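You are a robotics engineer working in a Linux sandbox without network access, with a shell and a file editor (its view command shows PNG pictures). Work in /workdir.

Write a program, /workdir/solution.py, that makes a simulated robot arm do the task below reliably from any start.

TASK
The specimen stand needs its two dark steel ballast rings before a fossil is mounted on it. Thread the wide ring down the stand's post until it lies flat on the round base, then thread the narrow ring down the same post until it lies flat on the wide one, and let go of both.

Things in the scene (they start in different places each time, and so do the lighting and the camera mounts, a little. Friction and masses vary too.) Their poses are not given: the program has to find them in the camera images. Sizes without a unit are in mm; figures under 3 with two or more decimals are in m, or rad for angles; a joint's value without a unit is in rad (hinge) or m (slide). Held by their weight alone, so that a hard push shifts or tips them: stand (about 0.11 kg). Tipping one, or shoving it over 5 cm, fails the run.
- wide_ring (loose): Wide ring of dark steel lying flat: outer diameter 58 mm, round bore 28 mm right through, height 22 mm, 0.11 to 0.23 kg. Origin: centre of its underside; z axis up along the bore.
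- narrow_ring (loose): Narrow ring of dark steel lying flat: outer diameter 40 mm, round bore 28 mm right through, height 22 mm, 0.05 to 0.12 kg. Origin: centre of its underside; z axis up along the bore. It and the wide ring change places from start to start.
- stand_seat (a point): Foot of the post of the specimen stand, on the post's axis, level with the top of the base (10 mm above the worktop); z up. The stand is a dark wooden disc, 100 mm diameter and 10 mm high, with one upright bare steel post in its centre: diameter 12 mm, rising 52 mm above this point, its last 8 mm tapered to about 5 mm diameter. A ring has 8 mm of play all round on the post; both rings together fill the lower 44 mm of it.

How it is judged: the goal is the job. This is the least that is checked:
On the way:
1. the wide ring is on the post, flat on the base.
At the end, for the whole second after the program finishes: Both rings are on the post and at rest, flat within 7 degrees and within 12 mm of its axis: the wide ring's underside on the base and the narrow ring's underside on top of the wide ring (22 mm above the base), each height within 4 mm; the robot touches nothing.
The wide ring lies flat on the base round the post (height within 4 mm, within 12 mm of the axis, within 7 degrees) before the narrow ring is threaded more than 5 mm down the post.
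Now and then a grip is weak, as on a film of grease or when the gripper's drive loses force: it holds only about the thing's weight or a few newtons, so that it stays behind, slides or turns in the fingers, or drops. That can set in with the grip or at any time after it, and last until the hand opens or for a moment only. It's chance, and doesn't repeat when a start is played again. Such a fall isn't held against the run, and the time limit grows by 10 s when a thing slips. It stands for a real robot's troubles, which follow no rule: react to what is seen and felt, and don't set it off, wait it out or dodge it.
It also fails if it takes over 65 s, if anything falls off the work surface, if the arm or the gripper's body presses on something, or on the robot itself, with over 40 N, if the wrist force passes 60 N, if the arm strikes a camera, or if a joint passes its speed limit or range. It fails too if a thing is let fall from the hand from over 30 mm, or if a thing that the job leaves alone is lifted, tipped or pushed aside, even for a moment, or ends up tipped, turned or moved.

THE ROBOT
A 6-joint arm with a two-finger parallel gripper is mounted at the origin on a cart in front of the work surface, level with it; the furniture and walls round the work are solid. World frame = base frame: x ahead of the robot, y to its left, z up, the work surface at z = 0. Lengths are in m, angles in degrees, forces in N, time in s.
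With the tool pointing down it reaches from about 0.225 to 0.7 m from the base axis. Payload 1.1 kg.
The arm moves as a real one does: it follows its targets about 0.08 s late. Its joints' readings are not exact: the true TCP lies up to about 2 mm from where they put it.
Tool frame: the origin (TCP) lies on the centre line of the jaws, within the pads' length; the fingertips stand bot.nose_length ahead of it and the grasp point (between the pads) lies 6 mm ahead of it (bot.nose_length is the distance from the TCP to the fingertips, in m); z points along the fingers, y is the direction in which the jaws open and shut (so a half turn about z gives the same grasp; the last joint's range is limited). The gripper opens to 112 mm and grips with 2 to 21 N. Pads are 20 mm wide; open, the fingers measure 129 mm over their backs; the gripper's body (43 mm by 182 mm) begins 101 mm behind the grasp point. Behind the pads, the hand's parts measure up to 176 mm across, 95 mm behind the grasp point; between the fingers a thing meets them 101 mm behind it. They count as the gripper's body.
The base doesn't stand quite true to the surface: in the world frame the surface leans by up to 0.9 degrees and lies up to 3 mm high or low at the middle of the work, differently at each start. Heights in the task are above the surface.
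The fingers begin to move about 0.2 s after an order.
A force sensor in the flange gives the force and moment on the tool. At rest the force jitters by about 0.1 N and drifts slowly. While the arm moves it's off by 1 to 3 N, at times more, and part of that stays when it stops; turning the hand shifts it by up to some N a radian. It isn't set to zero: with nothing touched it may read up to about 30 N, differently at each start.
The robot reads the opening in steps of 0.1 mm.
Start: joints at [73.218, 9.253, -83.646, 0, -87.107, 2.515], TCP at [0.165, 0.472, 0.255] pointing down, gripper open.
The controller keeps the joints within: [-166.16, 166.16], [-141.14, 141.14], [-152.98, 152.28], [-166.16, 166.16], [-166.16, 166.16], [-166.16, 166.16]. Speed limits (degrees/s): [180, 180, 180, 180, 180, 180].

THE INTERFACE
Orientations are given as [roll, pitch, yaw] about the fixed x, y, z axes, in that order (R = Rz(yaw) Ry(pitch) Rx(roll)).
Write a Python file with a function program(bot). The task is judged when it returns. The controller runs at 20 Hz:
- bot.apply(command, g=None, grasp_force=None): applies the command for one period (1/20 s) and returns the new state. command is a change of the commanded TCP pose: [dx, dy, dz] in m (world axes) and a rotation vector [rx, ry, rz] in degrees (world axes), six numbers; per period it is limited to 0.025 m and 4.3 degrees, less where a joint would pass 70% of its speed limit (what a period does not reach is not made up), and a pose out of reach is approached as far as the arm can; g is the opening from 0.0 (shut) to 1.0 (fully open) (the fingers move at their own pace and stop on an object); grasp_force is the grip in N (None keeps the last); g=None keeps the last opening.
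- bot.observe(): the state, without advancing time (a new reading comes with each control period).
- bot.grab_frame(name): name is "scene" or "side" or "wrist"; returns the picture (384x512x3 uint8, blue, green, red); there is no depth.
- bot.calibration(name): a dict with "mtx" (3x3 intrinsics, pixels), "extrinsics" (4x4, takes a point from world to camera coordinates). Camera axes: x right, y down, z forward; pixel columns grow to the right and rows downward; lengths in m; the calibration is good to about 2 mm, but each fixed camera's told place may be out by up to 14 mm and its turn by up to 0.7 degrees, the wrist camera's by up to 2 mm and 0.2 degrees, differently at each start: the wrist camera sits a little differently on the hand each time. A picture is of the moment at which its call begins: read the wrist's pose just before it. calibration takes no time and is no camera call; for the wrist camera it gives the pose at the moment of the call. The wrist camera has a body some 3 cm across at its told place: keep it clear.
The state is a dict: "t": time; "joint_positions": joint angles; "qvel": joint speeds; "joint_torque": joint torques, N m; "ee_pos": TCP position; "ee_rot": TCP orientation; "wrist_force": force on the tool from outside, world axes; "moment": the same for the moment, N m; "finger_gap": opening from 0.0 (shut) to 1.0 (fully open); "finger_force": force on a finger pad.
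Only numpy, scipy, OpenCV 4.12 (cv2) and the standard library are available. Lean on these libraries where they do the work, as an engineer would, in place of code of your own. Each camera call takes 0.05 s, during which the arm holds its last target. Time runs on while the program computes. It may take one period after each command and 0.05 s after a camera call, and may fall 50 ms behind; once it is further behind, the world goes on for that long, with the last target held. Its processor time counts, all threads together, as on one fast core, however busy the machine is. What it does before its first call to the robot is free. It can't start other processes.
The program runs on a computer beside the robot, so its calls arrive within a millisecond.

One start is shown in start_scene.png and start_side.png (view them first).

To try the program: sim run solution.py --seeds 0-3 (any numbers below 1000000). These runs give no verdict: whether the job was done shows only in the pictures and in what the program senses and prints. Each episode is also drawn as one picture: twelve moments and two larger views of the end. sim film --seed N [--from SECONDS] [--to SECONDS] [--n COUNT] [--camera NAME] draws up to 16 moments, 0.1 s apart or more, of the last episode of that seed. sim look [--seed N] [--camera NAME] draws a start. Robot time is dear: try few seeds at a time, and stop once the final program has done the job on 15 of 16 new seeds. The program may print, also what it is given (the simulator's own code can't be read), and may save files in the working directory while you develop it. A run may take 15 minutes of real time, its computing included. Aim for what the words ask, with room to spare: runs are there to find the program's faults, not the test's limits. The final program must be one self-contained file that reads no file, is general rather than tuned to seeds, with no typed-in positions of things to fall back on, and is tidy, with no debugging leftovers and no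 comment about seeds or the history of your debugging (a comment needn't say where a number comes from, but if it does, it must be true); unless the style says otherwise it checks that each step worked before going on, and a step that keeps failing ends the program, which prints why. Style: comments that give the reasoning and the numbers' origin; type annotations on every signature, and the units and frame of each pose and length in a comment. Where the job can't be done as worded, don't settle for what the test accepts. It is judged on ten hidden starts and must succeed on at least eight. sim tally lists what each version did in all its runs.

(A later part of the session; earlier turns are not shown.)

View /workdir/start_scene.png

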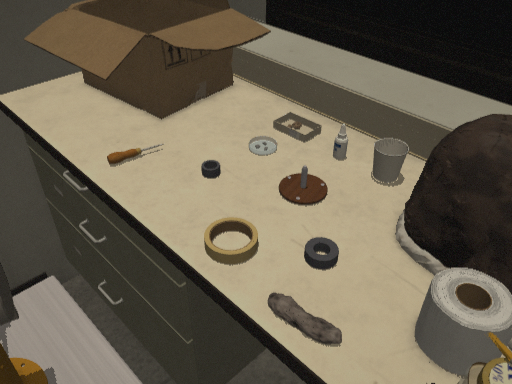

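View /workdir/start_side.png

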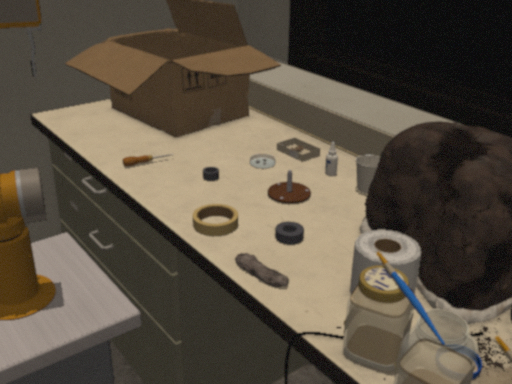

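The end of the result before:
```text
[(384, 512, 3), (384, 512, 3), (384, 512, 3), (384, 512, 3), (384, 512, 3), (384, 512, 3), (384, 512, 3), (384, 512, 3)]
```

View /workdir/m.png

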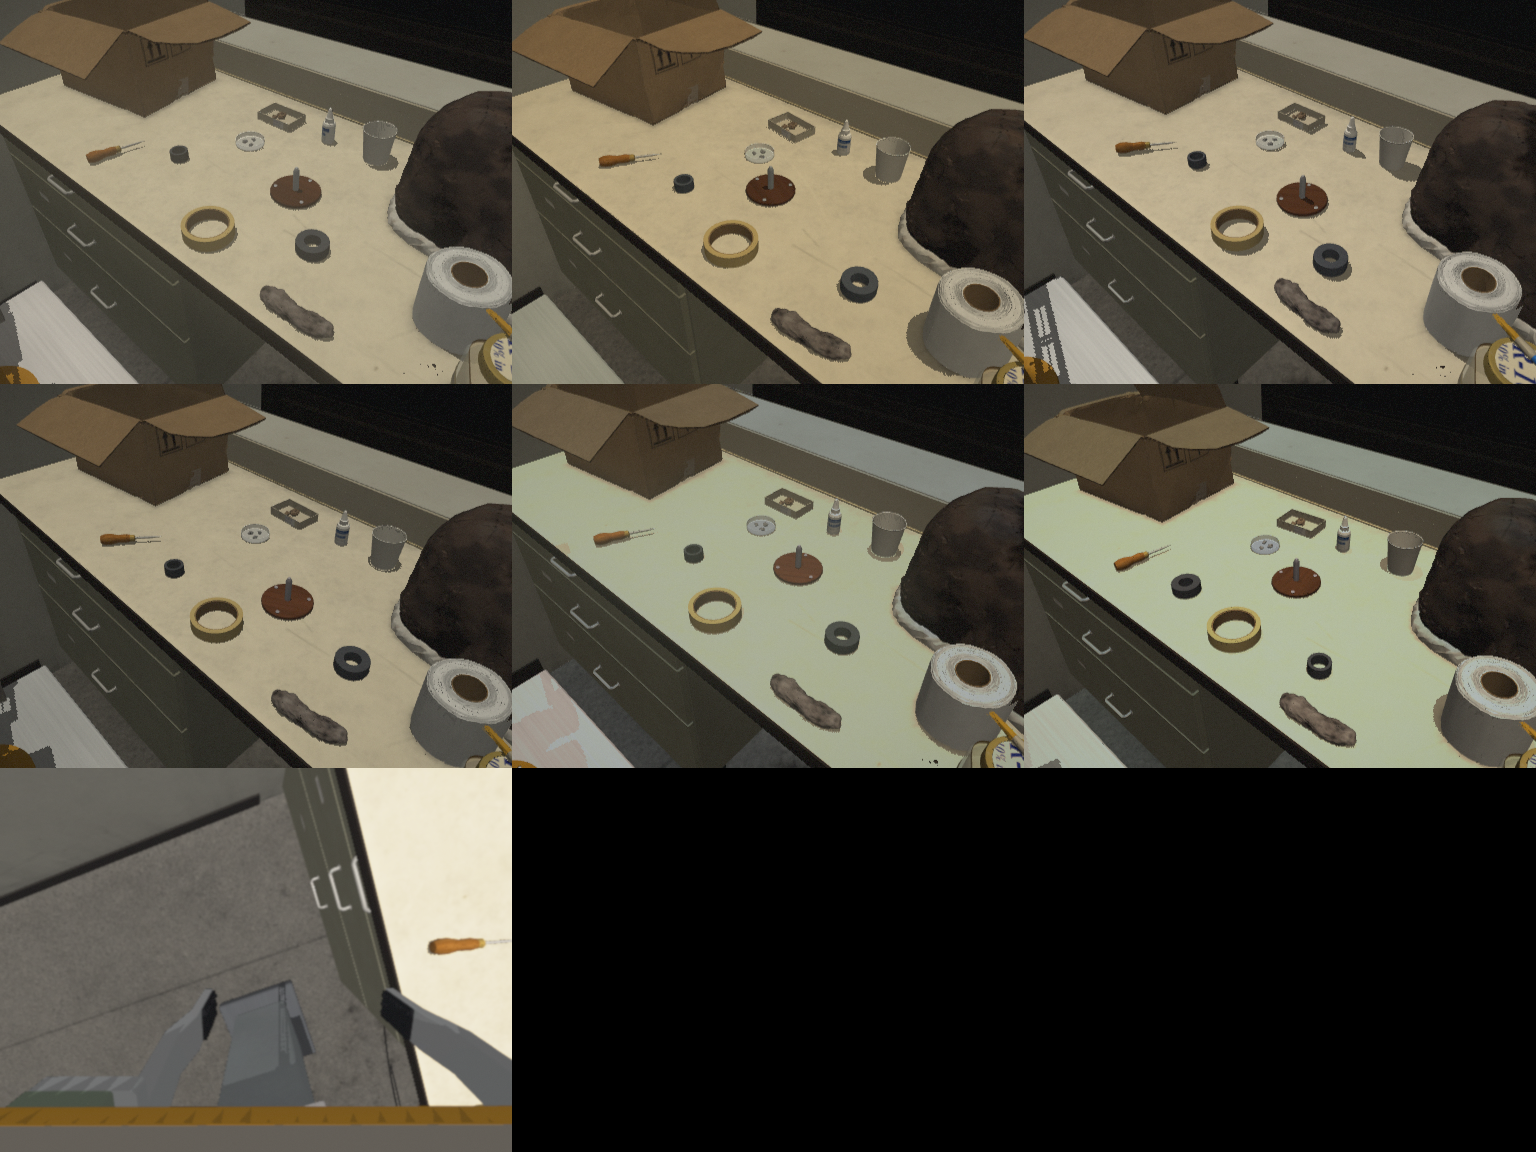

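```bash
cd /workdir; mkdir -p d; cat > p0.py <<'E'
import numpy as np, cv2, pickle
np.set_printoptions(precision=4,suppress=True)
def program(bot):
    s=bot.observe(); print(s); print(bot.nose_length, [a for a in dir(bot) if not a.startswith('_')])
    D={}
    for n in ['scene','side','wrist']:
        c=bot.calibration(n); print(n,c); print(np.linalg.inv(c['extrinsics']))
        D[n]=(bot.grab_frame(n),c)
    D['s']=s
    pickle.dump(D,open('d/p0.pkl','wb'))
E
sim run p0.py --seeds 0
```

```text
seed 0: ran (1.45 s)
  peaks (forces smoothed over 0.04 s; joint_speed as a share of its limit): {'wrist_N': 0.02, 'joint_speed': 0.0}
  printed:
    {'t': 0.0, 'joint_positions': array([ 73.3577,   9.2535, -84.0262,   0.1656, -86.9286,   2.5107]), 'qvel': array([ 0.0435, -0.0362, -0.0294, -0.0069, -0.0689,  0.0018]), 'joint_torque': array([  0.0302, -11.9226,   7.7193,  -0.5097,  -0.041 ,   0.0254]), 'ee_pos': array([0.1629, 0.4714, 0.2525]), 'ee_rot': array([-179.8439,    0.2155,   70.8381]), 'wrist_force': array([  6.471 ,  12.2376, -20.4852]), 'moment': array([ 0.3036, -0.3844, -0.1325]), 'finger_force': 0.0, 'finger_gap': 0.9995430107526881}
    0.017 ['Unreachable', 'apply', 'calibration', 'grab_frame', 'nose_length', 'observe']
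    scene {'mtx': array([[455.7209,   0.    , 255.5303],
           [  0.    , 455.7209, 188.2524],
           [  0.    ,   0.    ,   1.    ]]), 'extrinsics': array([[ 0.6726, -0.7389, -0.0393, -0.3278],
           [-0.4684, -0.3841, -0.7957,  0.2871],
           [ 0.5729,  0.5536, -0.6044,  0.5711],
           [ 0.    ,  0.    ,  0.    ,  1.    ]])}
    [[ 0.6726 -0.4684  0.5729  0.0278]
     [-0.7389 -0.3841  0.5536 -0.4481]
     [-0.0393 -0.7957 -0.6044  0.5608]
     [ 0.      0.      0.      1.    ]]
    side {'mtx': array([[601.8278,   0.    , 260.9148],
           [  0.    , 601.8278, 179.0927],
           [  0.    ,   0.    ,   1.    ]]), 'extrinsics': array([[ 0.7838, -0.6202, -0.033 , -0.3891],
           [-0.3   , -0.3316, -0.8944,  0.2009],
           [ 0.5437,  0.7109, -0.446 ,  1.0252],
           [ 0.    ,  0.    ,  0.    ,  1.    ]])}
    [[ 0.7838 -0.3     0.5437 -0.1922]
     [-0.6202 -0.3316  0.7109 -0.9035]
     [-0.033  -0.8944 -0.446   0.6241]
     [ 0.      0.      0.      1.    ]]
    wrist {'mtx': array([[267.0732,   0.    , 262.0073],
           [  0.    , 267.0732, 195.8626],
           [  0.    ,   0.    ,   1.    ]]), 'extrinsics': array([[ 0.9444, -0.3287, -0.0027,  0.025 ],
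           [-0.3191, -0.9186,  0.233 ,  0.4552],
           [-0.079 , -0.2192, -0.9725,  0.5274],
           [ 0.    ,  0.    ,  0.    ,  1.    ]])}
    [[ 0.9444 -0.3191 -0.079   0.1634]
     [-0.3287 -0.9186 -0.2192  0.542 ]
     [-0.0027  0.233  -0.9725  0.4069]
     [ 0.      0.      0.      1.    ]]
1 run
```

```bash
cd /workdir; cat > a0.py <<'E'
import numpy as np, cv2, pickle
D=pickle.load(open('d/p0.pkl','rb'))
im,c=D['scene']
T=np.linalg.inv(c['extrinsics']);K=c['mtx']
def bp(u,v,z):
    d=T[:3,:3]@np.linalg.solve(K,[u,v,1]);return (T[:3,3]+d*(z-T[2,3])/d[2]).round(3)
for n,p in dict(nar=(179,154,.011),wide=(312,245,.011),stand=(296,192,.01),tape=(208,228,.012),dish=(250,142,0),bottle=(328,141,0),cup=(378,160,0),foss=(297,313,.01),roll=(455,330,0),rock=(392,220,0),screw=(100,155,0),box=(145,115,0)).items(): print(n,bp(*p))
# top view
xs=np.arange(0.2,0.9,.001);ys=np.arange(-.45,.55,.001)
X,Y=np.meshgrid(xs[::-1],ys[::-1],indexing='ij')
P=np.stack([X,Y,X*0+.005,X*0+1],-1)@c['extrinsics'][:3].T@K.T
cv2.imwrite('m.png',cv2.remap(im,(P[...,0]/P[...,2]).astype('f4'),(P[...,1]/P[...,2]).astype('f4'),1))
E
python3 a0.py
```

View /workdir/m.png

```text
nar [0.534 0.274 0.011]
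wide [ 0.492 -0.127  0.011]
stand [ 0.591 -0.014  0.01 ]
tape [0.406 0.041 0.012]
dish [0.684 0.197 0.   ]
bottle [0.801 0.057 0.   ]
cup [ 0.804 -0.073  0.   ]
foss [ 0.365 -0.194  0.01 ]
roll [ 0.493 -0.377  0.   ]
rock [ 0.647 -0.193  0.   ]
screw [0.425 0.429 0.   ]
box [0.61  0.506 0.   ]
```

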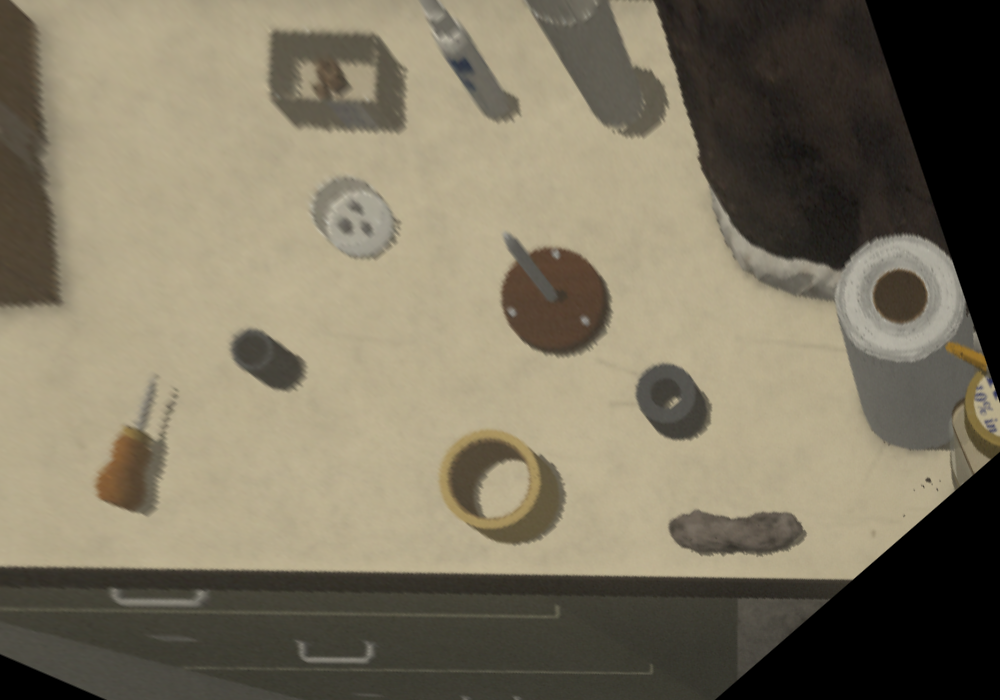

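```bash
cd /workdir; cat > p1.py <<'E'
import numpy as np, cv2, pickle, time
from scipy.spatial.transform import Rotation as Rot
np.set_printoptions(precision=4,suppress=True)
def program(bot):
    s=bot.observe(); D=[]
    def snap(n):
        c=bot.calibration(n); s=bot.observe(); D.append((n,bot.grab_frame(n),c,s))
    snap('scene');snap('side')
    cur=[s['ee_pos'].copy(),Rot.from_euler('xyz',s['ee_rot'],degrees=True)]
    def move(p,yaw,T):
        R=Rot.from_euler('xyz',[180,0,yaw],degrees=True); dp=np.array(p)-cur[0]; dr=(R*cur[1].inv()).as_rotvec(degrees=True)
        n=int(T*20); u=np.linspace(0,1,n+1); w=np.diff(u*u*(3-2*u))
        for k in w: bot.apply(np.r_[dp*k,dr*k])
        for i in range(8):
            s=bot.apply(np.zeros(6))
            if i in(1,3,7): print(i,s['ee_pos']-p,s['ee_rot'],s['wrist_force'])
        print(s['joint_positions'])
        cur[:]=np.array(p),R
    move([.42,.25,.22],20,1.5);snap('wrist')
    move([.5,.05,.22],0,1.0);snap('wrist');snap('scene');snap('side')
    move([.48,-.13,.12],0,1.0);snap('wrist')
    move([.58,0,.12],0,1.0);snap('wrist')
    move([.51,.24,.12],0,1.2);snap('wrist')
    pickle.dump(D,open(f'd/p1_{time.time():.0f}_{abs(hash(D[0][1].tobytes()))%1000}.pkl','wb'))
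E
sim run p1.py --seeds 0-5 | cut -c1-200 | head -70; ls d
```

```text
seed 0: ran (9.45 s)
  peaks (forces smoothed over 0.04 s; joint_speed as a share of its limit): {'wrist_N': 1.73, 'joint_speed': 0.23}
  printed:
    1 [ 0.0019 -0.0013  0.0029] [179.8571  -0.1844  19.5953] [ 10.1801   9.4995 -20.9244]
    3 [ 0.0022 -0.0005  0.003 ] [179.8653  -0.211   19.6571] [ 10.3911   9.5424 -20.9474]
    7 [0.0013 0.002  0.003 ] [179.8773  -0.2152  20.0017] [ 10.0948   9.9363 -20.8515]
    [ 33.5541   8.1787 -89.1383  -0.1711 -82.5026  13.5747]
    1 [ 0.0022 -0.0009  0.0029] [179.7835  -0.2195  -0.3306] [ 10.984    7.0423 -21.2372]
    3 [ 0.0023 -0.0003  0.003 ] [179.8166  -0.2174  -0.2458] [ 11.0023   7.2708 -20.2997]
    7 [0.0015 0.0022 0.0031] [179.8344  -0.1039   0.0878] [ 10.5205   7.593  -20.5789]
    [  8.5436  10.2317 -86.7889  -0.1805 -82.901    8.4781]
    1 [ 0.002  -0.0007  0.004 ] [179.8353  -0.1981  -0.2749] [ 10.6536   7.8008 -20.4849]
    3 [ 0.0024 -0.0002  0.0038] [179.8353  -0.2466  -0.1795] [ 10.7647   7.7331 -20.816 ]
    7 [0.0029 0.0021 0.0035] [179.8524  -0.2474   0.1259] [ 10.526    7.441  -20.7507]
    [-12.269   12.8742 -97.0725  -0.0971 -69.7799 -12.3613]
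    1 [0.0024 0.0023 0.0022] [179.8907  -0.2711   0.0503] [ 11.0796   7.7748 -20.8254]
    3 [0.0024 0.002  0.0026] [179.8627  -0.2346   0.0098] [ 10.8553   7.4938 -20.7806]
    7 [0.0012 0.0011 0.0028] [179.8418   0.0025  -0.0745] [ 10.8479   7.7689 -20.6351]
    [  2.3527  24.7367 -81.7978  -0.1648 -73.4747   2.4741]
    1 [0.0021 0.0016 0.0034] [179.9406  -0.337   -0.0219] [ 11.157    8.0333 -20.5492]
    3 [0.0019 0.0012 0.0031] [179.8626  -0.2421  -0.0677] [ 11.1005   7.7189 -20.4717]
    7 [0.0021 0.0009 0.003 ] [179.8458  -0.2088  -0.1083] [ 11.4582   8.021  -20.3428]
    [ 27.5345  22.4255 -84.9286  -0.2448 -72.5326  27.7163]
seed 1: ran (9.45 s)
  peaks (forces smoothed over 0.04 s; joint_speed as a share of its limit): {'wrist_N': 1.55, 'joint_speed': 0.23}
  printed:
    1 [ 0.002  -0.0014  0.0008] [179.8631  -0.189   19.5   ] [ -1.5428 -12.3055  -5.4249]
    3 [ 0.002  -0.0007  0.0006] [179.8605  -0.1705  19.5646] [ -1.9564 -12.1163  -5.1107]
    7 [0.0011 0.0018 0.0003] [179.8745  -0.1797  19.9304] [ -1.7229 -11.5777  -4.8945]
    [ 33.5423   8.2204 -89.4488  -0.1658 -82.1856  13.6344]
    1 [ 0.0021 -0.0011  0.0001] [179.7863  -0.2098  -0.4192] [ -2.3706 -11.3102  -5.3572]
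    3 [ 0.0022 -0.0006  0.0002] [179.8225  -0.2112  -0.3533] [ -2.1833 -11.1769  -5.6672]
    7 [0.0022 0.0003 0.0002] [179.8375  -0.2114  -0.2383] [ -2.9842 -11.1098  -5.1132]
    [  8.3185  10.2838 -87.1025  -0.1938 -82.4289   8.5823]
    1 [ 0.0023 -0.0008  0.0011] [179.825   -0.2319  -0.3888] [ -2.9266 -11.7094  -5.5103]
    3 [ 0.0024 -0.0006  0.001 ] [179.8332  -0.2666  -0.3247] [ -2.4183 -10.8994  -4.9863]
    7 [ 0.0023 -0.0002  0.0006] [179.8375  -0.246   -0.2751] [ -2.8892 -11.943   -4.9517]
    [-12.5264  13.0304 -97.2795  -0.1139 -69.4153 -12.2112]
    1 [ 0.0023  0.0029 -0.0006] [179.8945  -0.2637   0.0595] [ -2.9175 -11.5192  -5.5377]
    3 [ 0.0015  0.0022 -0.0002] [179.862   -0.0563  -0.03  ] [ -2.8585 -11.1457  -4.9914]
    7 [ 0.0013  0.0009 -0.0001] [179.8466  -0.0114  -0.1599] [ -2.7536 -11.4706  -5.4479]
    [  2.3281  24.8609 -82.0162  -0.1607 -73.1182   2.5347]
    1 [0.0011 0.0011 0.0004] [179.8614  -0.1651   0.0114] [ -2.6878 -11.7117  -4.5322]
    3 [0.0015 0.0009 0.0003] [179.8355  -0.1727  -0.0777] [ -2.5149 -11.9343  -5.1992]
    7 [0.0019 0.0006 0.0002] [179.8334  -0.1677  -0.1571] [ -2.5684 -11.8982  -4.7822]
    [ 27.5165  22.542  -85.1591  -0.2368 -72.2279  27.7459]
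seed 2: ran (9.45 s)
  peaks (forces smoothed over 0.04 s; joint_speed as a share of its limit): {'wrist_N': 1.75, 'joint_speed': 0.23}
  printed:
    1 [0.0007 0.0001 0.0029] [179.8569  -0.3283  19.771 ] [ -1.9049  -5.5219 -17.6356]
    3 [0.001  0.0009 0.003 ] [179.8668  -0.3605  19.8274] [ -1.9523  -5.508  -17.8073]
    7 [0.0002 0.0032 0.003 ] [179.8715  -0.3714  20.1461] [ -1.5315  -4.9357 -17.9266]
    [ 33.7648   8.014  -89.3283  -0.2143 -82.327   13.6471]
    1 [0.0012 0.0004 0.0029] [179.7928  -0.3986  -0.1768] [ -1.293   -5.3116 -17.5199]
    3 [0.0012 0.0011 0.003 ] [179.8251  -0.3944  -0.0852] [ -1.735   -5.6232 -17.4546]
    7 [0.0005 0.0034 0.0031] [179.8433  -0.2937   0.246 ] [ -1.9223  -5.5074 -17.7729]
    [  8.7036   9.9632 -87.1014  -0.1999 -82.6679   8.4831]
    1 [0.0008 0.0007 0.004 ] [179.8488  -0.3461  -0.1386] [ -1.8814  -5.8416 -17.3581]
    3 [0.0013 0.0012 0.0038] [179.8455  -0.4034  -0.0259] [ -1.4805  -5.2733 -17.6365]
    7 [0.0018 0.0033 0.0035] [179.8621  -0.4108   0.278 ] [ -2.0129  -5.2921 -17.8932]
    [-12.1813  12.5638 -97.4468  -0.0491 -69.5585 -12.4418]
    1 [0.0013 0.0037 0.0022] [179.8839  -0.4461   0.2241] [ -1.7897  -5.0219 -17.6597]
    3 [0.0013 0.0035 0.0026] [179.8636  -0.4093   0.1828] [ -1.5277  -5.6085 -17.7969]
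    7 [0.0002 0.0024 0.0028] [179.8502  -0.1714   0.0767] [ -2.0908  -5.4001 -17.4971]
    [  2.488   24.455  -82.1876  -0.1639 -73.1926   2.4587]
    1 [0.001  0.0028 0.0033] [179.9267  -0.4973   0.1606] [ -2.2552  -5.0951 -17.6757]
    3 [0.001  0.0025 0.0031] [179.879   -0.4528   0.1065] [ -2.3287  -5.5879 -17.9084]
    7 [0.0012 0.0022 0.003 ] [179.8575  -0.4099   0.0631] [ -1.6988  -5.5992 -17.0464]
    [ 27.7418  22.2525 -85.1697  -0.3323 -72.2812  27.7795]
seed 3: ran (9.45 s)
p0.pkl
p1_1799224030_227.pkl
p1_1799224030_327.pkl
p1_1799224030_581.pkl
p1_1799224030_703.pkl
p1_1799224044_282.pkl
p1_1799224044_807.pkl
```

```bash
cd /workdir; python3 -c "
import cv2,numpy as np,pickle,glob
F=sorted(glob.glob('d/p1*'))
for j in range(2):
  rows=[]
  for f in F[3*j:3*j+3]:
    D=pickle.load(open(f,'rb'));rows.append(np.hstack([D[i][1] for i in (3,6,7,8)]))
  cv2.imwrite(f'm{j}.png',np.vstack(rows))
"; ls pics
```

View /workdir/m0.png

View /workdir/m1.png

```text
film_7_0.png
film_7_1.png
film_7_2.png
film_7_3.png
film_7_4.png
film_7_5.png
look_1.png
look_2.png
look_3.png
look_4.png
look_5.png
look_6.png
look_7.png
look_8.png
```

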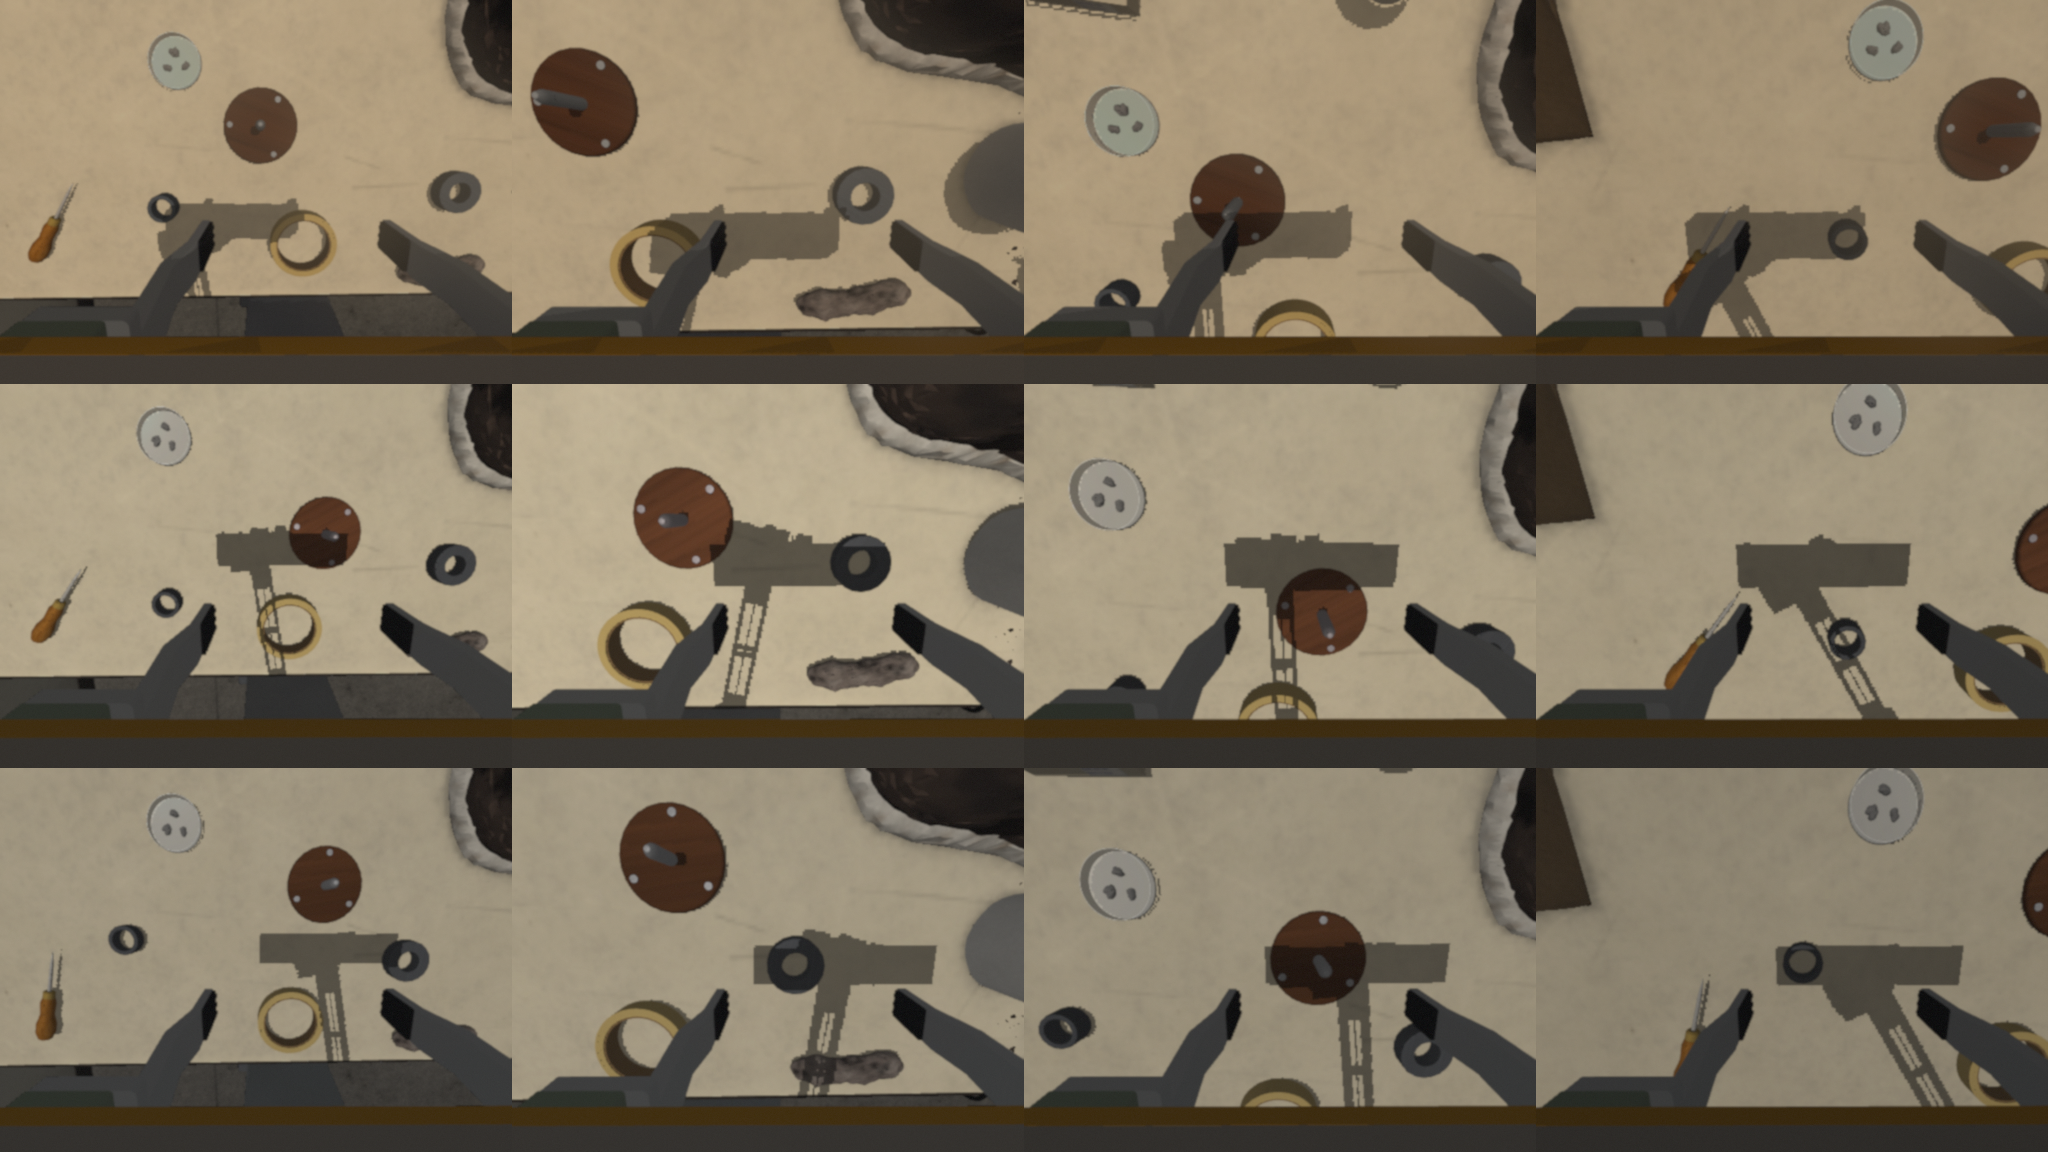

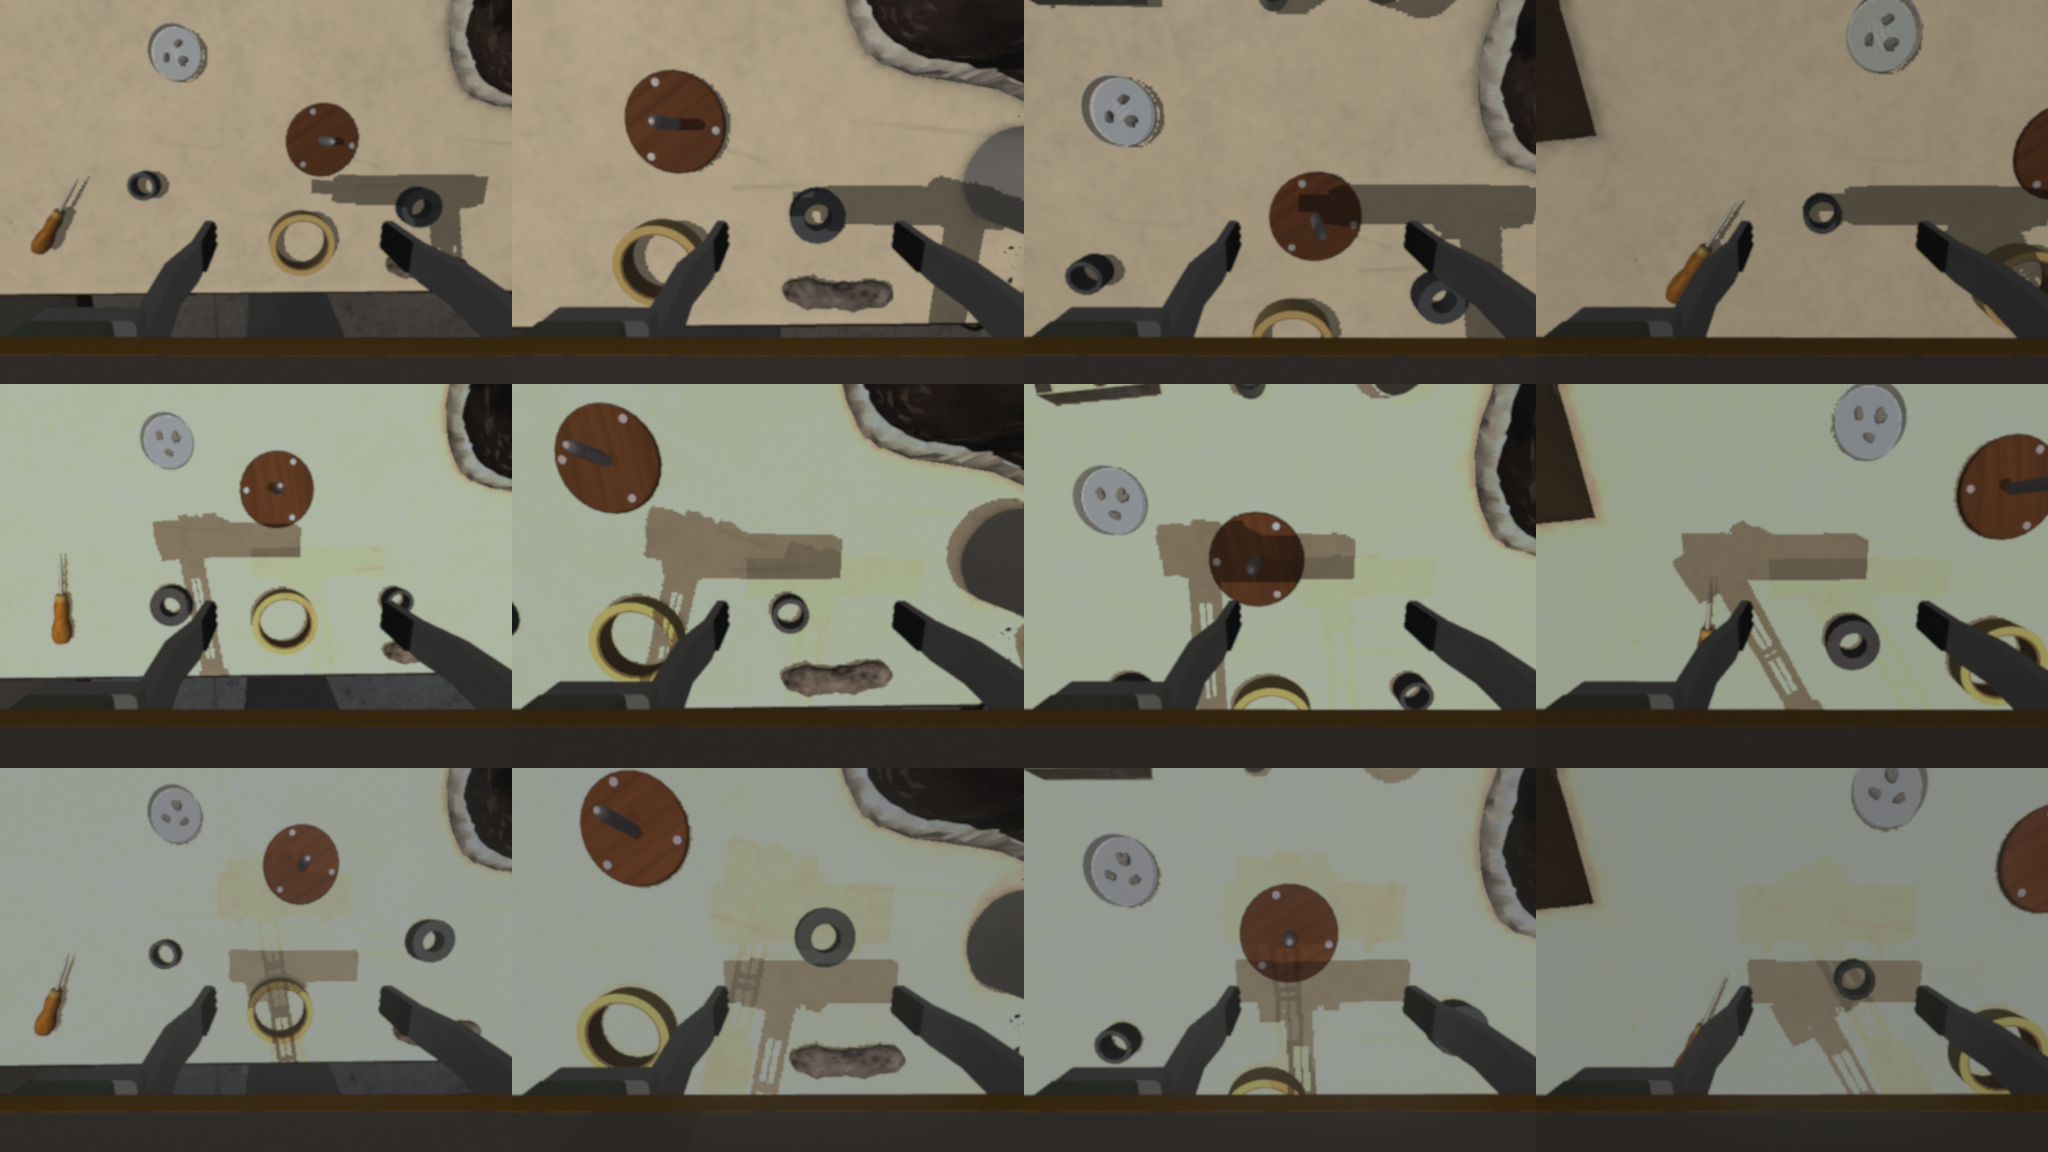

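```bash
cd /workdir; cat > a1.py <<'E'
import cv2,numpy as np,pickle,glob
F=sorted(glob.glob('d/p1*'))
rows=[]
for f in F:
    D=pickle.load(open(f,'rb'));r=[]
    for i,sl in ((0,np.s_[110:310,130:400]),(6,np.s_[100:300,110:380]),(8,np.s_[100:300,150:420])):
        im=D[i][1]; g=cv2.GaussianBlur(im.astype('f4'),(0,0),.7)+4
        t=np.median(g[sl].reshape(-1,3),0); L=np.log(g/t)
        r+= [im[sl], np.clip(np.dstack([(L[...,0]-L[...,2])*400,-L.mean(-1)*150,(L[...,2]-L[...,1])*400]),0,255).astype('u1')[sl]]
        print(t)
    rows.append(np.hstack(r))
cv2.imwrite('m.png',np.vstack(rows))
E
python3 a1.py
```

View /workdir/m.png

```text
[131.43826 168.3988  185.52936]
[127.04335 157.6543  177.01003]
[118.87924 147.43205 165.57916]
[136.59866 164.19957 174.80957]
[141.19203 167.4707  180.53134]
[129.37216 153.75543 165.73093]
[144.27934 173.54126 185.01743]
[131.92471 154.03989 164.28278]
[115.278305 134.4426   143.4436  ]
[143.75372 174.36493 188.3223 ]
[134.3773  159.879   173.91321]
[116.59006 138.6106  150.79497]
[158.00137 190.7862  182.35344]
[146.64899 177.8977  169.56174]
[136.74823 164.393   156.6001 ]
[149.09601 177.89111 172.77347]
[131.76822 155.6356  153.41052]
[121.037544 142.33565  138.49155 ]
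```

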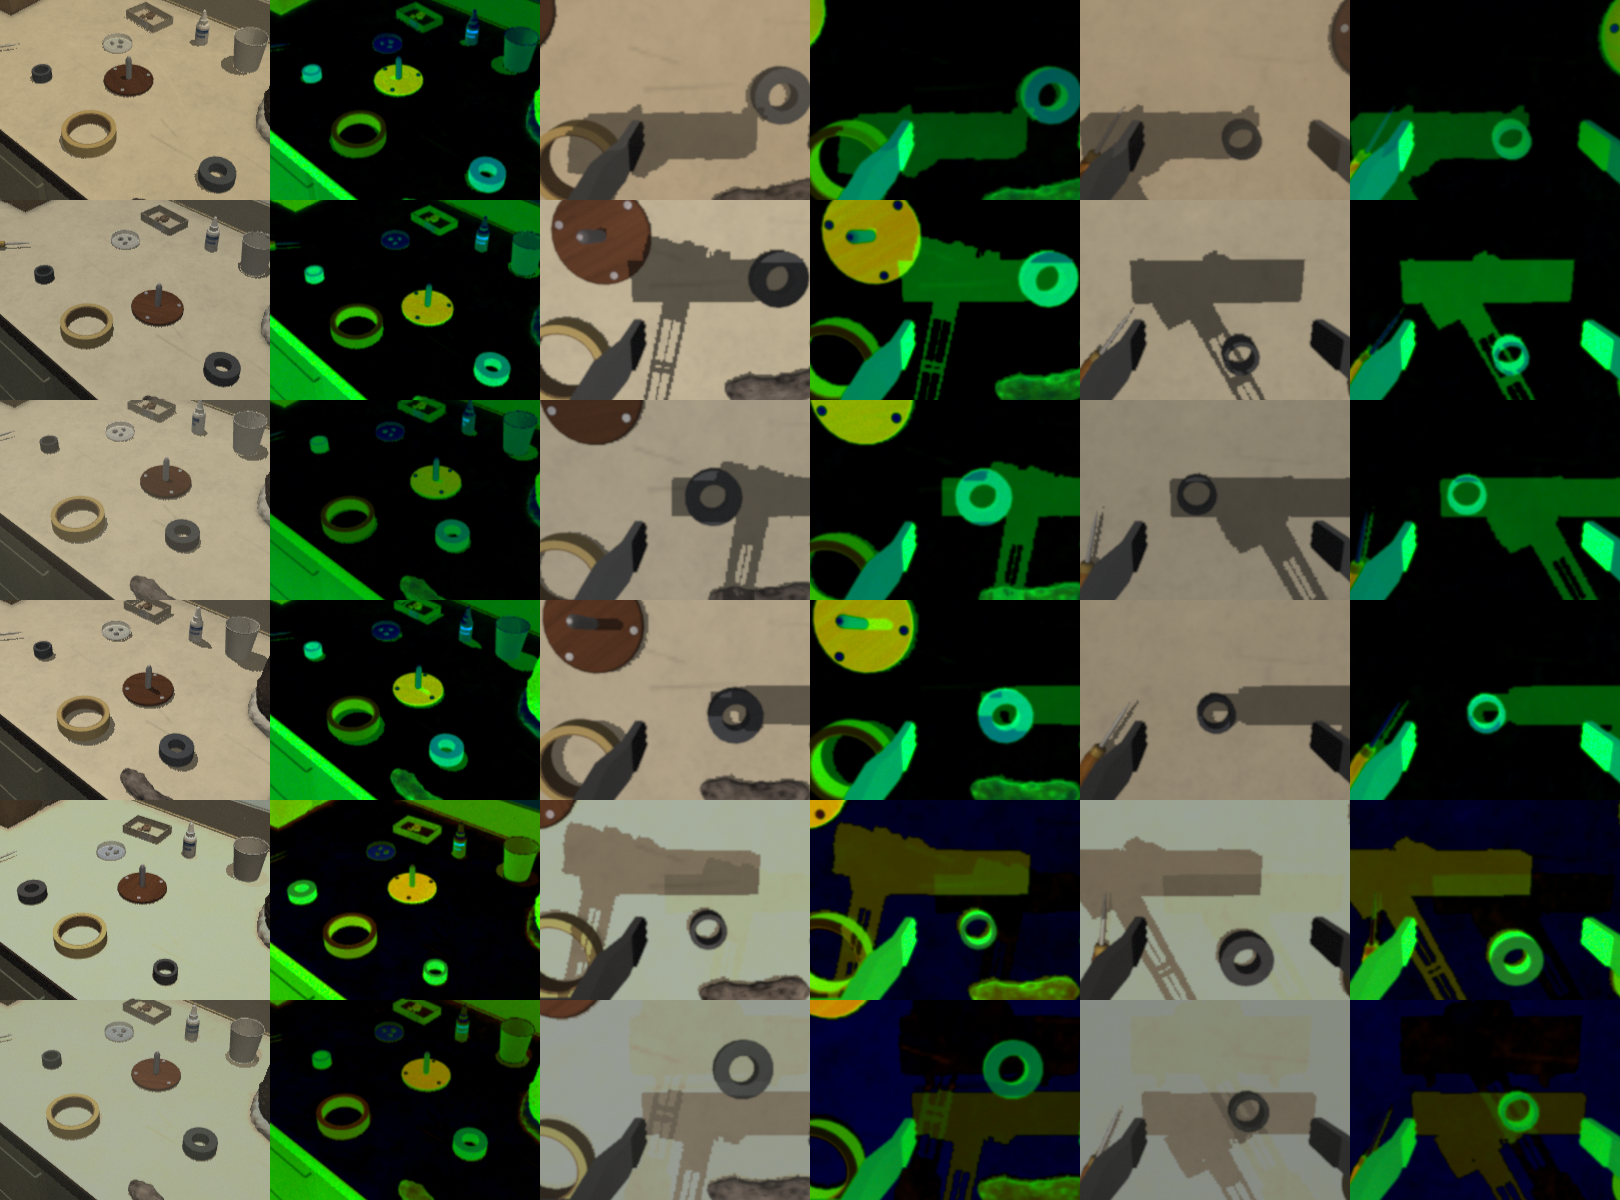

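```bash
cd /workdir; cat > vis.py <<'E'
from __future__ import annotations

from collections import deque
from dataclasses import dataclass
from typing import Any, Callable

import cv2
import numpy as np
from scipy.optimize import least_squares
from scipy.spatial.transform import Rotation

Array = np.ndarray
UP = np.array([0.0, 0.0, 1.0])


@dataclass(frozen=True)
class Part:
    """An upright cylinder as the task describes it; lengths in m."""
    name: str
    radius: float
    bore: float  # radius of the hole; 0 for none
    height: float


WIDE = Part("wide ring", 0.029, 0.014, 0.022)
NARROW = Part("narrow ring", 0.020, 0.014, 0.022)
BASE = Part("stand", 0.050, 0.0, 0.010)


@dataclass
class Pose:
    """Where a part is: world frame unless said otherwise."""
    centre: Array  # m, on the axis at half height
    axis: Array  # unit vector
    match: float = 0.0  # share of the outline found in the picture, 0 to 1

    @property
    def tilt(self) -> float:
        return float(np.degrees(np.arccos(min(1.0, abs(self.axis[2])))))


def unit(v: Array) -> Array:
    return v / np.maximum(np.linalg.norm(v, axis=-1, keepdims=True), 1e-12)


def across(axis: Array) -> Array:
    first = unit(np.cross(axis, np.eye(3)[np.argmin(np.abs(axis))]))
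    return np.array([first, np.cross(axis, first)])


def outline(part: Part, centres: Array, axis: Array, eye: Array, count: int) -> tuple[Array, Array, Array]:
    plane = across(axis)
    angles = (np.arange(count) + 0.5) * 2 * np.pi / count
    radial = np.c_[np.cos(angles), np.sin(angles)] @ plane
    to_eye = eye - centres
    along = (to_eye @ axis)[:, None]
    near = np.where(along >= 0, 1.0, -1.0)
    facing = to_eye @ radial.T
    points, normals, seen = [], [], []
    for radius, outward in ((part.radius, 1.0), (part.bore, -1.0)):
        if radius == 0:
            continue
        end = np.where(outward * (facing - radius) > 0, -near, near)[..., None]
        rim = radius * radial + end * axis * part.height / 2
        ray = rim - to_eye[:, None]
        normal = np.cross(np.cross(axis, radial), ray)
        normal *= np.sign(np.sum(normal * (outward * radial + end * axis), -1, keepdims=True))
        clear = np.ones(facing.shape, bool)
        if outward < 0:
            other = rim - ray * end * part.height / ((ray @ axis)[..., None] + 1e-9)
            clear = np.linalg.norm(other @ plane.T, axis=-1) < radius - 0.001
        points.append(rim), normals.append(normal), seen.append(clear)
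    flat = to_eye - along * axis
    distance = np.linalg.norm(flat, axis=1, keepdims=True)
    cos = np.minimum(1.0, part.radius / np.maximum(distance, 1e-9))
    shown = part.height * distance / np.linalg.norm(to_eye, axis=1, keepdims=True)
    steps = np.linspace(-0.35, 0.35, max(2, count // 10))
    for side in (-1, 1):
        normal = cos * unit(flat) + side * np.sqrt(1 - cos ** 2) * np.cross(axis, unit(flat))
        points.append(part.radius * normal[:, None] + steps[:, None] * axis * part.height)
        normals.append(np.repeat(normal[:, None], len(steps), 1))
        seen.append(np.repeat(shown > 0.008, len(steps), 1))
    return centres[:, None] + np.concatenate(points, 1), np.concatenate(normals, 1), np.concatenate(seen, 1)


class View:
    def __init__(self, image: Array, calibration: dict[str, Array]) -> None:
        self.mtx = np.asarray(calibration["mtx"])
        self.turn = np.asarray(calibration["extrinsics"])[:3, :3]
        self.eye = -self.turn.T @ np.asarray(calibration["extrinsics"])[:3, 3]
        self.image = cv2.GaussianBlur(image.astype(np.float32), (0, 0), 0.6)
        blue, green, red = cv2.split(self.image)
        self.steel = np.maximum(2 * red - blue, 0) + 10
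        self.wood = np.maximum(2 * green - red, 0) + 10

    def project(self, points: Array) -> Array:
        seen = (points - self.eye) @ (self.mtx @ self.turn).T
        return seen[..., :2] / np.maximum(seen[..., 2:], 1e-6)

    @staticmethod
    def sample(image: Array, pixels: Array) -> Array:
        return cv2.remap(image, pixels.astype(np.float32), None, cv2.INTER_LINEAR, borderMode=cv2.BORDER_REPLICATE)

    def edges(self, part: Part, centres: Array, axis: Array, count: int) -> tuple[Array, Array, Array, Array]:
        points, normals, seen = outline(part, centres, axis, self.eye, count)
        return points, self.project(points), unit(normals @ self.turn[:2].T), seen

    def score(self, part: Part, centres: Array, axis: Array, reach: float = 1.5, count: int = 24) -> Array:
        tone = self.wood if part is BASE else self.steel
        _, pixels, normals, seen = self.edges(part, centres, axis, count)
        step = np.log(self.sample(tone, pixels + reach * normals) / self.sample(tone, pixels - reach * normals))
        return np.sum(np.clip(step / 0.5, -1, 1) * seen, 1) / seen.sum(1)

    def fit(self, part: Part, start: Pose, height_sd: float, tilt_sd: float, usable=None) -> Pose:
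        tone = self.wood if part is BASE else self.steel
        plane = across(start.axis)
        def pose_of(x):
            return Pose(start.centre + x[:3], unit(start.axis + x[3:] @ plane))
        x = np.zeros(5)
        prior = 0.5 / np.array([0.02, 0.02, height_sd, np.radians(tilt_sd), np.radians(tilt_sd)])
        for reach in (4.0, 2.5, 2.0):
            pose = pose_of(x)
            points, pixels, normals, seen = (a[0] for a in self.edges(part, pose.centre[None], pose.axis, 60))
            if usable is not None:
                seen &= usable(points)
            points, pixels, normals = points[seen], pixels[seen], normals[seen]
            offsets = np.arange(-reach - 1, reach + 1.01, 0.25)
            profile = self.sample(tone, pixels[:, None] + offsets[:, None] * normals[:, None])
            rise = profile[:, 8:] - profile[:, :-8]
            contrast = np.log(profile[:, 8:] / profile[:, :-8])
            peak = (rise[:, 1:-1] >= rise[:, :-2]) & (rise[:, 1:-1] >= rise[:, 2:])
            merit = peak * contrast[:, 1:-1] * np.exp(-0.5 * (offsets[5:-5] / reach) ** 2)
            found = merit.max(1) > 0.12
            if found.sum() < 12:
                return Pose(pose.centre, pose.axis, 0.0)
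            target = (pixels + offsets[5:-5][merit.argmax(1), None] * normals)[found]
            arms, normals = points[found] - pose.centre, normals[found]

            def residuals(y):
                new = pose_of(y)
                moved = new.centre + arms + np.cross(np.cross(pose.axis, new.axis), arms)
                return np.r_[np.sum((self.project(moved) - target) * normals, 1), y * prior]

            def loss(z):
                rho = np.array([np.log1p(z), 1 / (1 + z), -1 / (1 + z) ** 2])
                rho[:, -5:] = [z[-5:], np.ones(5), np.zeros(5)]
                return rho
            result = least_squares(residuals, x, loss=loss, f_scale=0.6, x_scale=[1e-3] * 3 + [0.03] * 2, max_nfev=12, ftol=1e-3)
            x = result.x
        pose = pose_of(x)
        pose.match = float(np.sum(np.abs(result.fun[:-5]) < 0.7) / seen.sum())
        return pose


def grid(middle, half, pitch):
    steps = np.arange(-half, half + pitch / 2, pitch)
    x, y = np.meshgrid(steps, steps)
    return middle + np.c_[x.ravel(), y.ravel(), np.zeros(x.size)]
E
cat > a2.py <<'E'
from vis import *
import pickle,glob,time
np.set_printoptions(precision=1,suppress=True)
rows=[]
def draw(im,v,part,p,col=(0,255,0)):
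    _,px,_,seen=v.edges(part,p.centre[None],p.axis,40)
    for q in px[seen]: cv2.circle(im,tuple(int(a) for a in (q+.5)*2),1,col,-1)
for f in sorted(glob.glob('d/p1*')):
    D=pickle.load(open(f,'rb')); v=View(D[0][1],D[0][2]); print(f)
    for part in (BASE,WIDE,NARROW):
        t=time.process_time()
        G=grid(np.array([0,0,part.height/2]),.7,.005); r=np.hypot(*G[:,:2].T); G=G[(r>.225)&(r<.72)&(G[:,0]>0)]
        px=v.project(G); G=G[(px>0).all(1)&(px<[512,384]).all(1)]
        s=v.score(part,G,UP,2.0); out=[]
        for k in range(3):
            i=s.argmax(); p=v.fit(part,Pose(G[i],UP),.001,.5); out.append((G[i]*1000,round(s[i],2),round(p.match,2),round(v.score(part,p.centre[None],UP)[0],2)))
            s[np.linalg.norm(G-G[i],axis=1)<.04]=-1
        print(' ',part.name,len(G),round(time.process_time()-t,2),*[f'{a} {b} {c} {d} |' for a,b,c,d in out])
        for j in (2,3,6,7,8):
            w=View(D[j][1],D[j][2]); c=out[0][0]/1000; px=w.project(c)
            if not(60<px[0]<450 and 50<px[1]<270): continue
            t=time.process_time()
            G=grid(c,.045,.003); s=w.score(part,G,UP,2.5); p=w.fit(part,Pose(G[s.argmax()],UP),.01,1)
            q=w.fit(part,p,.01,20)
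            print('       ',j,p.centre*1000,round(s.max(),2),round(p.match,2),'free',q.centre*1000,round(q.tilt,1),round(time.process_time()-t,3))
E
OMP_NUM_THREADS=1 python3 a2.py
```

```text
d/p1_1799224030_227.pkl
  stand 16442 0.29 [585.  70.   5.] 0.99 0.76 0.97 | [420.  15.   5.] 0.89 0.68 0.84 | [ 495. -340.    5.] 0.5 0.37 0.49 |
        2 [581.6  70.9  -6.8] 0.98 0.95 free [581.5  71.1  -6.5] 0.5 0.023
        3 [578.4  75.2  -4.7] 1.0 1.0 free [578.4  75.3  -4.3] 4.6 0.025
        6 [578.1  80.4  -5. ] 0.87 0.88 free [578.   80.1  -4.5] 2.3 0.024
        7 [577.   75.4  -3.8] 0.95 0.92 free [577.   75.5  -3.4] 1.1 0.024
  wide ring 16457 0.49 [ 490. -200.   11.] 0.98 0.66 0.99 | [585.  50.  11.] 0.58 0.38 0.53 | [660. 175.  11.] 0.51 0.6 0.47 |
        6 [ 486.1 -199.     2.6] 0.97 0.88 free [ 486.  -199.     2.6] 3.4 0.027
  narrow ring 16457 0.22 [475. 210.  11.] 1.0 0.86 1.0 | [ 495. -205.   11.] 0.62 0.35 0.55 | [555.  85.  11.] 0.48 0.32 0.45 |
        2 [469.1 210.9   0.5] 1.0 0.79 free [469.1 211.    0.8] 1.0 0.027
        3 [463.9 218.1  -4.8] 1.0 0.99 free [463.7 218.3  -5.4] 5.2 0.028
        8 [466.1 210.5   1.1] 0.97 0.99 free [466.2 210.6   1.2] 4.0 0.026
d/p1_1799224030_327.pkl
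  stand 17224 0.13 [540. -10.   5.] 0.97 0.72 0.97 | [405.  35.   5.] 0.84 0.47 0.77 | [ 500. -350.    5.] 0.39 0.28 0.4 |
        3 [545.4 -14.   -9.2] 0.99 0.98 free [545.3 -13.8  -9. ] 2.0 0.022
        6 [544.9 -10.   -5.3] 0.88 1.0 free [544.8 -10.   -5.2] 0.7 0.022
        7 [543.2 -13.6  -5.8] 0.83 1.0 free [543.4 -13.5  -4.7] 3.4 0.023
  wide ring 17244 0.5 [ 495. -190.   11.] 0.97 0.51 0.99 | [655. 190.  11.] 0.66 0.69 0.63 | [545. -35.  11.] 0.48 0.27 0.39 |
        6 [ 501.8 -193.6   -2.1] 0.99 0.88 free [ 501.7 -193.7   -2.5] 4.2 0.028
  narrow ring 17244 0.26 [440. 205.  11.] 1.0 0.68 1.0 | [ 500. -195.   11.] 0.65 0.38 0.62 | [ 655. -280.   11.] 0.5 0.33 0.3 |
        2 [447.6 209.5  -6. ] 1.0 0.98 free [447.6 209.3  -6.9] 3.5 0.029
        3 [442.6 217.2  -7.5] 1.0 1.0 free [442.4 217.5  -8.2] 3.5 0.029
        8 [444.1 209.5  -3. ] 0.96 0.95 free [444.  209.4  -3.2] 2.7 0.029
d/p1_1799224030_581.pkl
  stand 17562 0.14 [600.  -5.   5.] 0.96 0.93 0.96 | [410.  40.   5.] 0.77 0.55 0.69 | [515. 300.   5.] 0.33 0.25 0.3 |
        3 [589.3  -9.9  -4.7] 1.0 1.0 free [589.3  -9.8  -3.6] 2.7 0.022
        6 [588.3  -6.6  -0.1] 1.0 0.93 free [588.3  -6.6  -0.2] 1.1 0.022
        7 [587.5  -9.3  -1.3] 1.0 1.0 free [587.6  -9.4  -1.1] 1.1 0.022
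  wide ring 17571 0.3 [ 490. -125.   11.] 0.92 0.82 0.98 | [540. 270.  11.] 0.53 0.31 0.43 | [580.   5.  11.] 0.52 0.36 0.48 |
        3 [ 484.2 -134.2   -4.3] 1.0 0.94 free [ 484.1 -134.5   -4.9] 4.8 0.029
        6 [ 484.7 -126.7    3.8] 1.0 0.94 free [ 484.6 -126.7    3.4] 3.5 0.03
  narrow ring 17571 0.27 [530. 270.  11.] 1.0 0.9 1.0 | [ 495. -135.   11.] 0.47 0.29 0.46 | [410. 415.  11.] 0.46 0.39 0.45 |
        2 [519.9 258.8   5.6] 1.0 0.91 free [519.8 258.8   6.2] 1.9 0.028
        3 [515.9 265.5   2.9] 1.0 0.83 free [515.7 266.2   1.6] 3.4 0.029
        8 [517.5 259.3   8.2] 1.0 0.91 free [517.5 259.3   8. ] 2.9 0.028
d/p1_1799224030_703.pkl
  stand 17594 0.15 [550.   0.   5.] 0.96 0.68 0.94 | [405.  20.   5.] 0.73 0.38 0.56 | [455. 420.   5.] 0.39 0.25 0.37 |
        3 [558.1  -7.5  -8. ] 1.0 1.0 free [558.1  -7.5  -7.8] 0.9 0.024
        6 [558.   -3.1  -4.8] 0.97 0.9 free [557.9  -3.3  -4.3] 1.8 0.023
        7 [556.4  -6.5  -5. ] 0.98 0.95 free [556.5  -6.6  -4.3] 2.5 0.023
  wide ring 17607 0.26 [ 455. -140.   11.] 0.94 0.47 0.96 | [500. 250.  11.] 0.6 0.36 0.52 | [660. 190.  11.] 0.59 0.62 0.55 |
        3 [ 460.8 -159.2  -10.4] 1.0 0.92 free [ 460.5 -159.9  -11.5] 4.0 0.029
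        6 [ 462.2 -150.    -2. ] 0.95 0.96 free [ 462.2 -150.    -2.1] 3.9 0.027
  narrow ring 17607 0.35 [495. 250.  11.] 1.0 0.76 1.0 | [ 450. -135.   11.] 0.61 0.33 0.57 | [570.   0.  11.] 0.57 0.38 0.48 |
        2 [498.3 239.1   2.6] 1.0 0.9 free [498.3 239.2   3.3] 2.0 0.026
        3 [493.6 247.2  -4.4] 1.0 0.96 free [493.3 248.1  -6.4] 5.7 0.029
        8 [494.9 239.8   1.4] 1.0 0.97 free [495.1 239.9   1.9] 3.8 0.028
d/p1_1799224044_282.pkl
  stand 16245 0.15 [605.  55.   5.] 0.97 0.81 0.96 | [420.  45.   5.] 0.89 0.6 0.83 | [ 500. -355.    5.] 0.42 0.32 0.42 |
        3 [605.1  55.6  -7.8] 0.99 1.0 free [605.1  55.6  -7.8] 0.6 0.025
        6 [605.2  60.3  -5.9] 0.78 0.95 free [605.1  60.1  -5.4] 1.6 0.025
        7 [603.8  55.9  -4.8] 0.93 1.0 free [603.8  55.9  -4.9] 0.5 0.024
  wide ring 16269 0.25 [445. 205.  11.] 1.0 0.82 1.0 | [660. 195.  11.] 0.58 0.49 0.52 | [ 660. -275.   11.] 0.48 0.38 0.44 |
        2 [445.7 205.    1.4] 1.0 0.99 free [445.6 204.8   0.4] 2.8 0.028
        3 [441.4 210.1  -1.2] 0.99 0.93 free [440.6 211.   -3.7] 5.6 0.029
        8 [441.7 204.    1. ] 0.99 0.89 free [441.6 204.    0.8] 4.2 0.029
  narrow ring 16269 0.27 [ 450. -120.   11.] 0.93 0.68 1.0 | [450. 200.  11.] 0.87 0.42 0.8 | [ 660. -285.   11.] 0.48 0.3 0.43 |
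        3 [ 444.1 -132.7  -15.1] 0.82 0.67 free [ 443.  -134.6  -18.7] 4.0 0.039
        6 [ 446.1 -122.    -3.6] 0.99 0.99 free [ 446.  -122.1   -3.8] 4.1 0.032
d/p1_1799224044_807.pkl
  stand 17057 0.17 [610.  30.   5.] 0.96 0.95 0.96 | [415.  60.   5.] 0.89 0.72 0.85 | [ 500. -355.    5.] 0.41 0.25 0.38 |
        3 [615.2  20.7  -4.5] 1.0 1.0 free [615.2  20.7  -4.9] 1.5 0.024
        6 [614.8  24.6  -3.2] 0.89 0.97 free [614.8  24.5  -3.1] 1.8 0.026
        7 [614.   20.7  -2.4] 0.98 1.0 free [614.   20.7  -3. ] 3.5 0.024
  wide ring 17065 0.27 [ 510. -150.   11.] 0.94 0.98 0.98 | [665. 185.  11.] 0.5 0.62 0.46 | [425.  65.  11.] 0.4 0.28 0.34 |
        3 [ 513.5 -165.5   -2.7] 1.0 0.91 free [ 513.4 -165.9   -3.4] 4.2 0.028
        6 [ 513.5 -157.7    5.2] 0.98 0.96 free [ 513.5 -157.7    5.2] 3.4 0.028
        7 [ 511.5 -162.7    3.7] 0.45 0.37 free [ 511.6 -162.6    3.8] 5.0 0.029
  narrow ring 17065 0.27 [495. 215.  11.] 1.0 1.0 1.0 | [ 510. -145.   11.] 0.56 0.33 0.48 | [ 590. -345.   11.] 0.47 0.26 0.34 |
        2 [500.9 205.1   1. ] 1.0 1.0 free [500.9 205.    0.7] 3.1 0.032
        3 [496.1 211.3  -2.7] 1.0 0.99 free [495.9 211.5  -3.4] 4.3 0.029
        8 [498.1 204.6   2.3] 1.0 0.99 free [498.1 204.6   2.4] 4.2 0.031
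```

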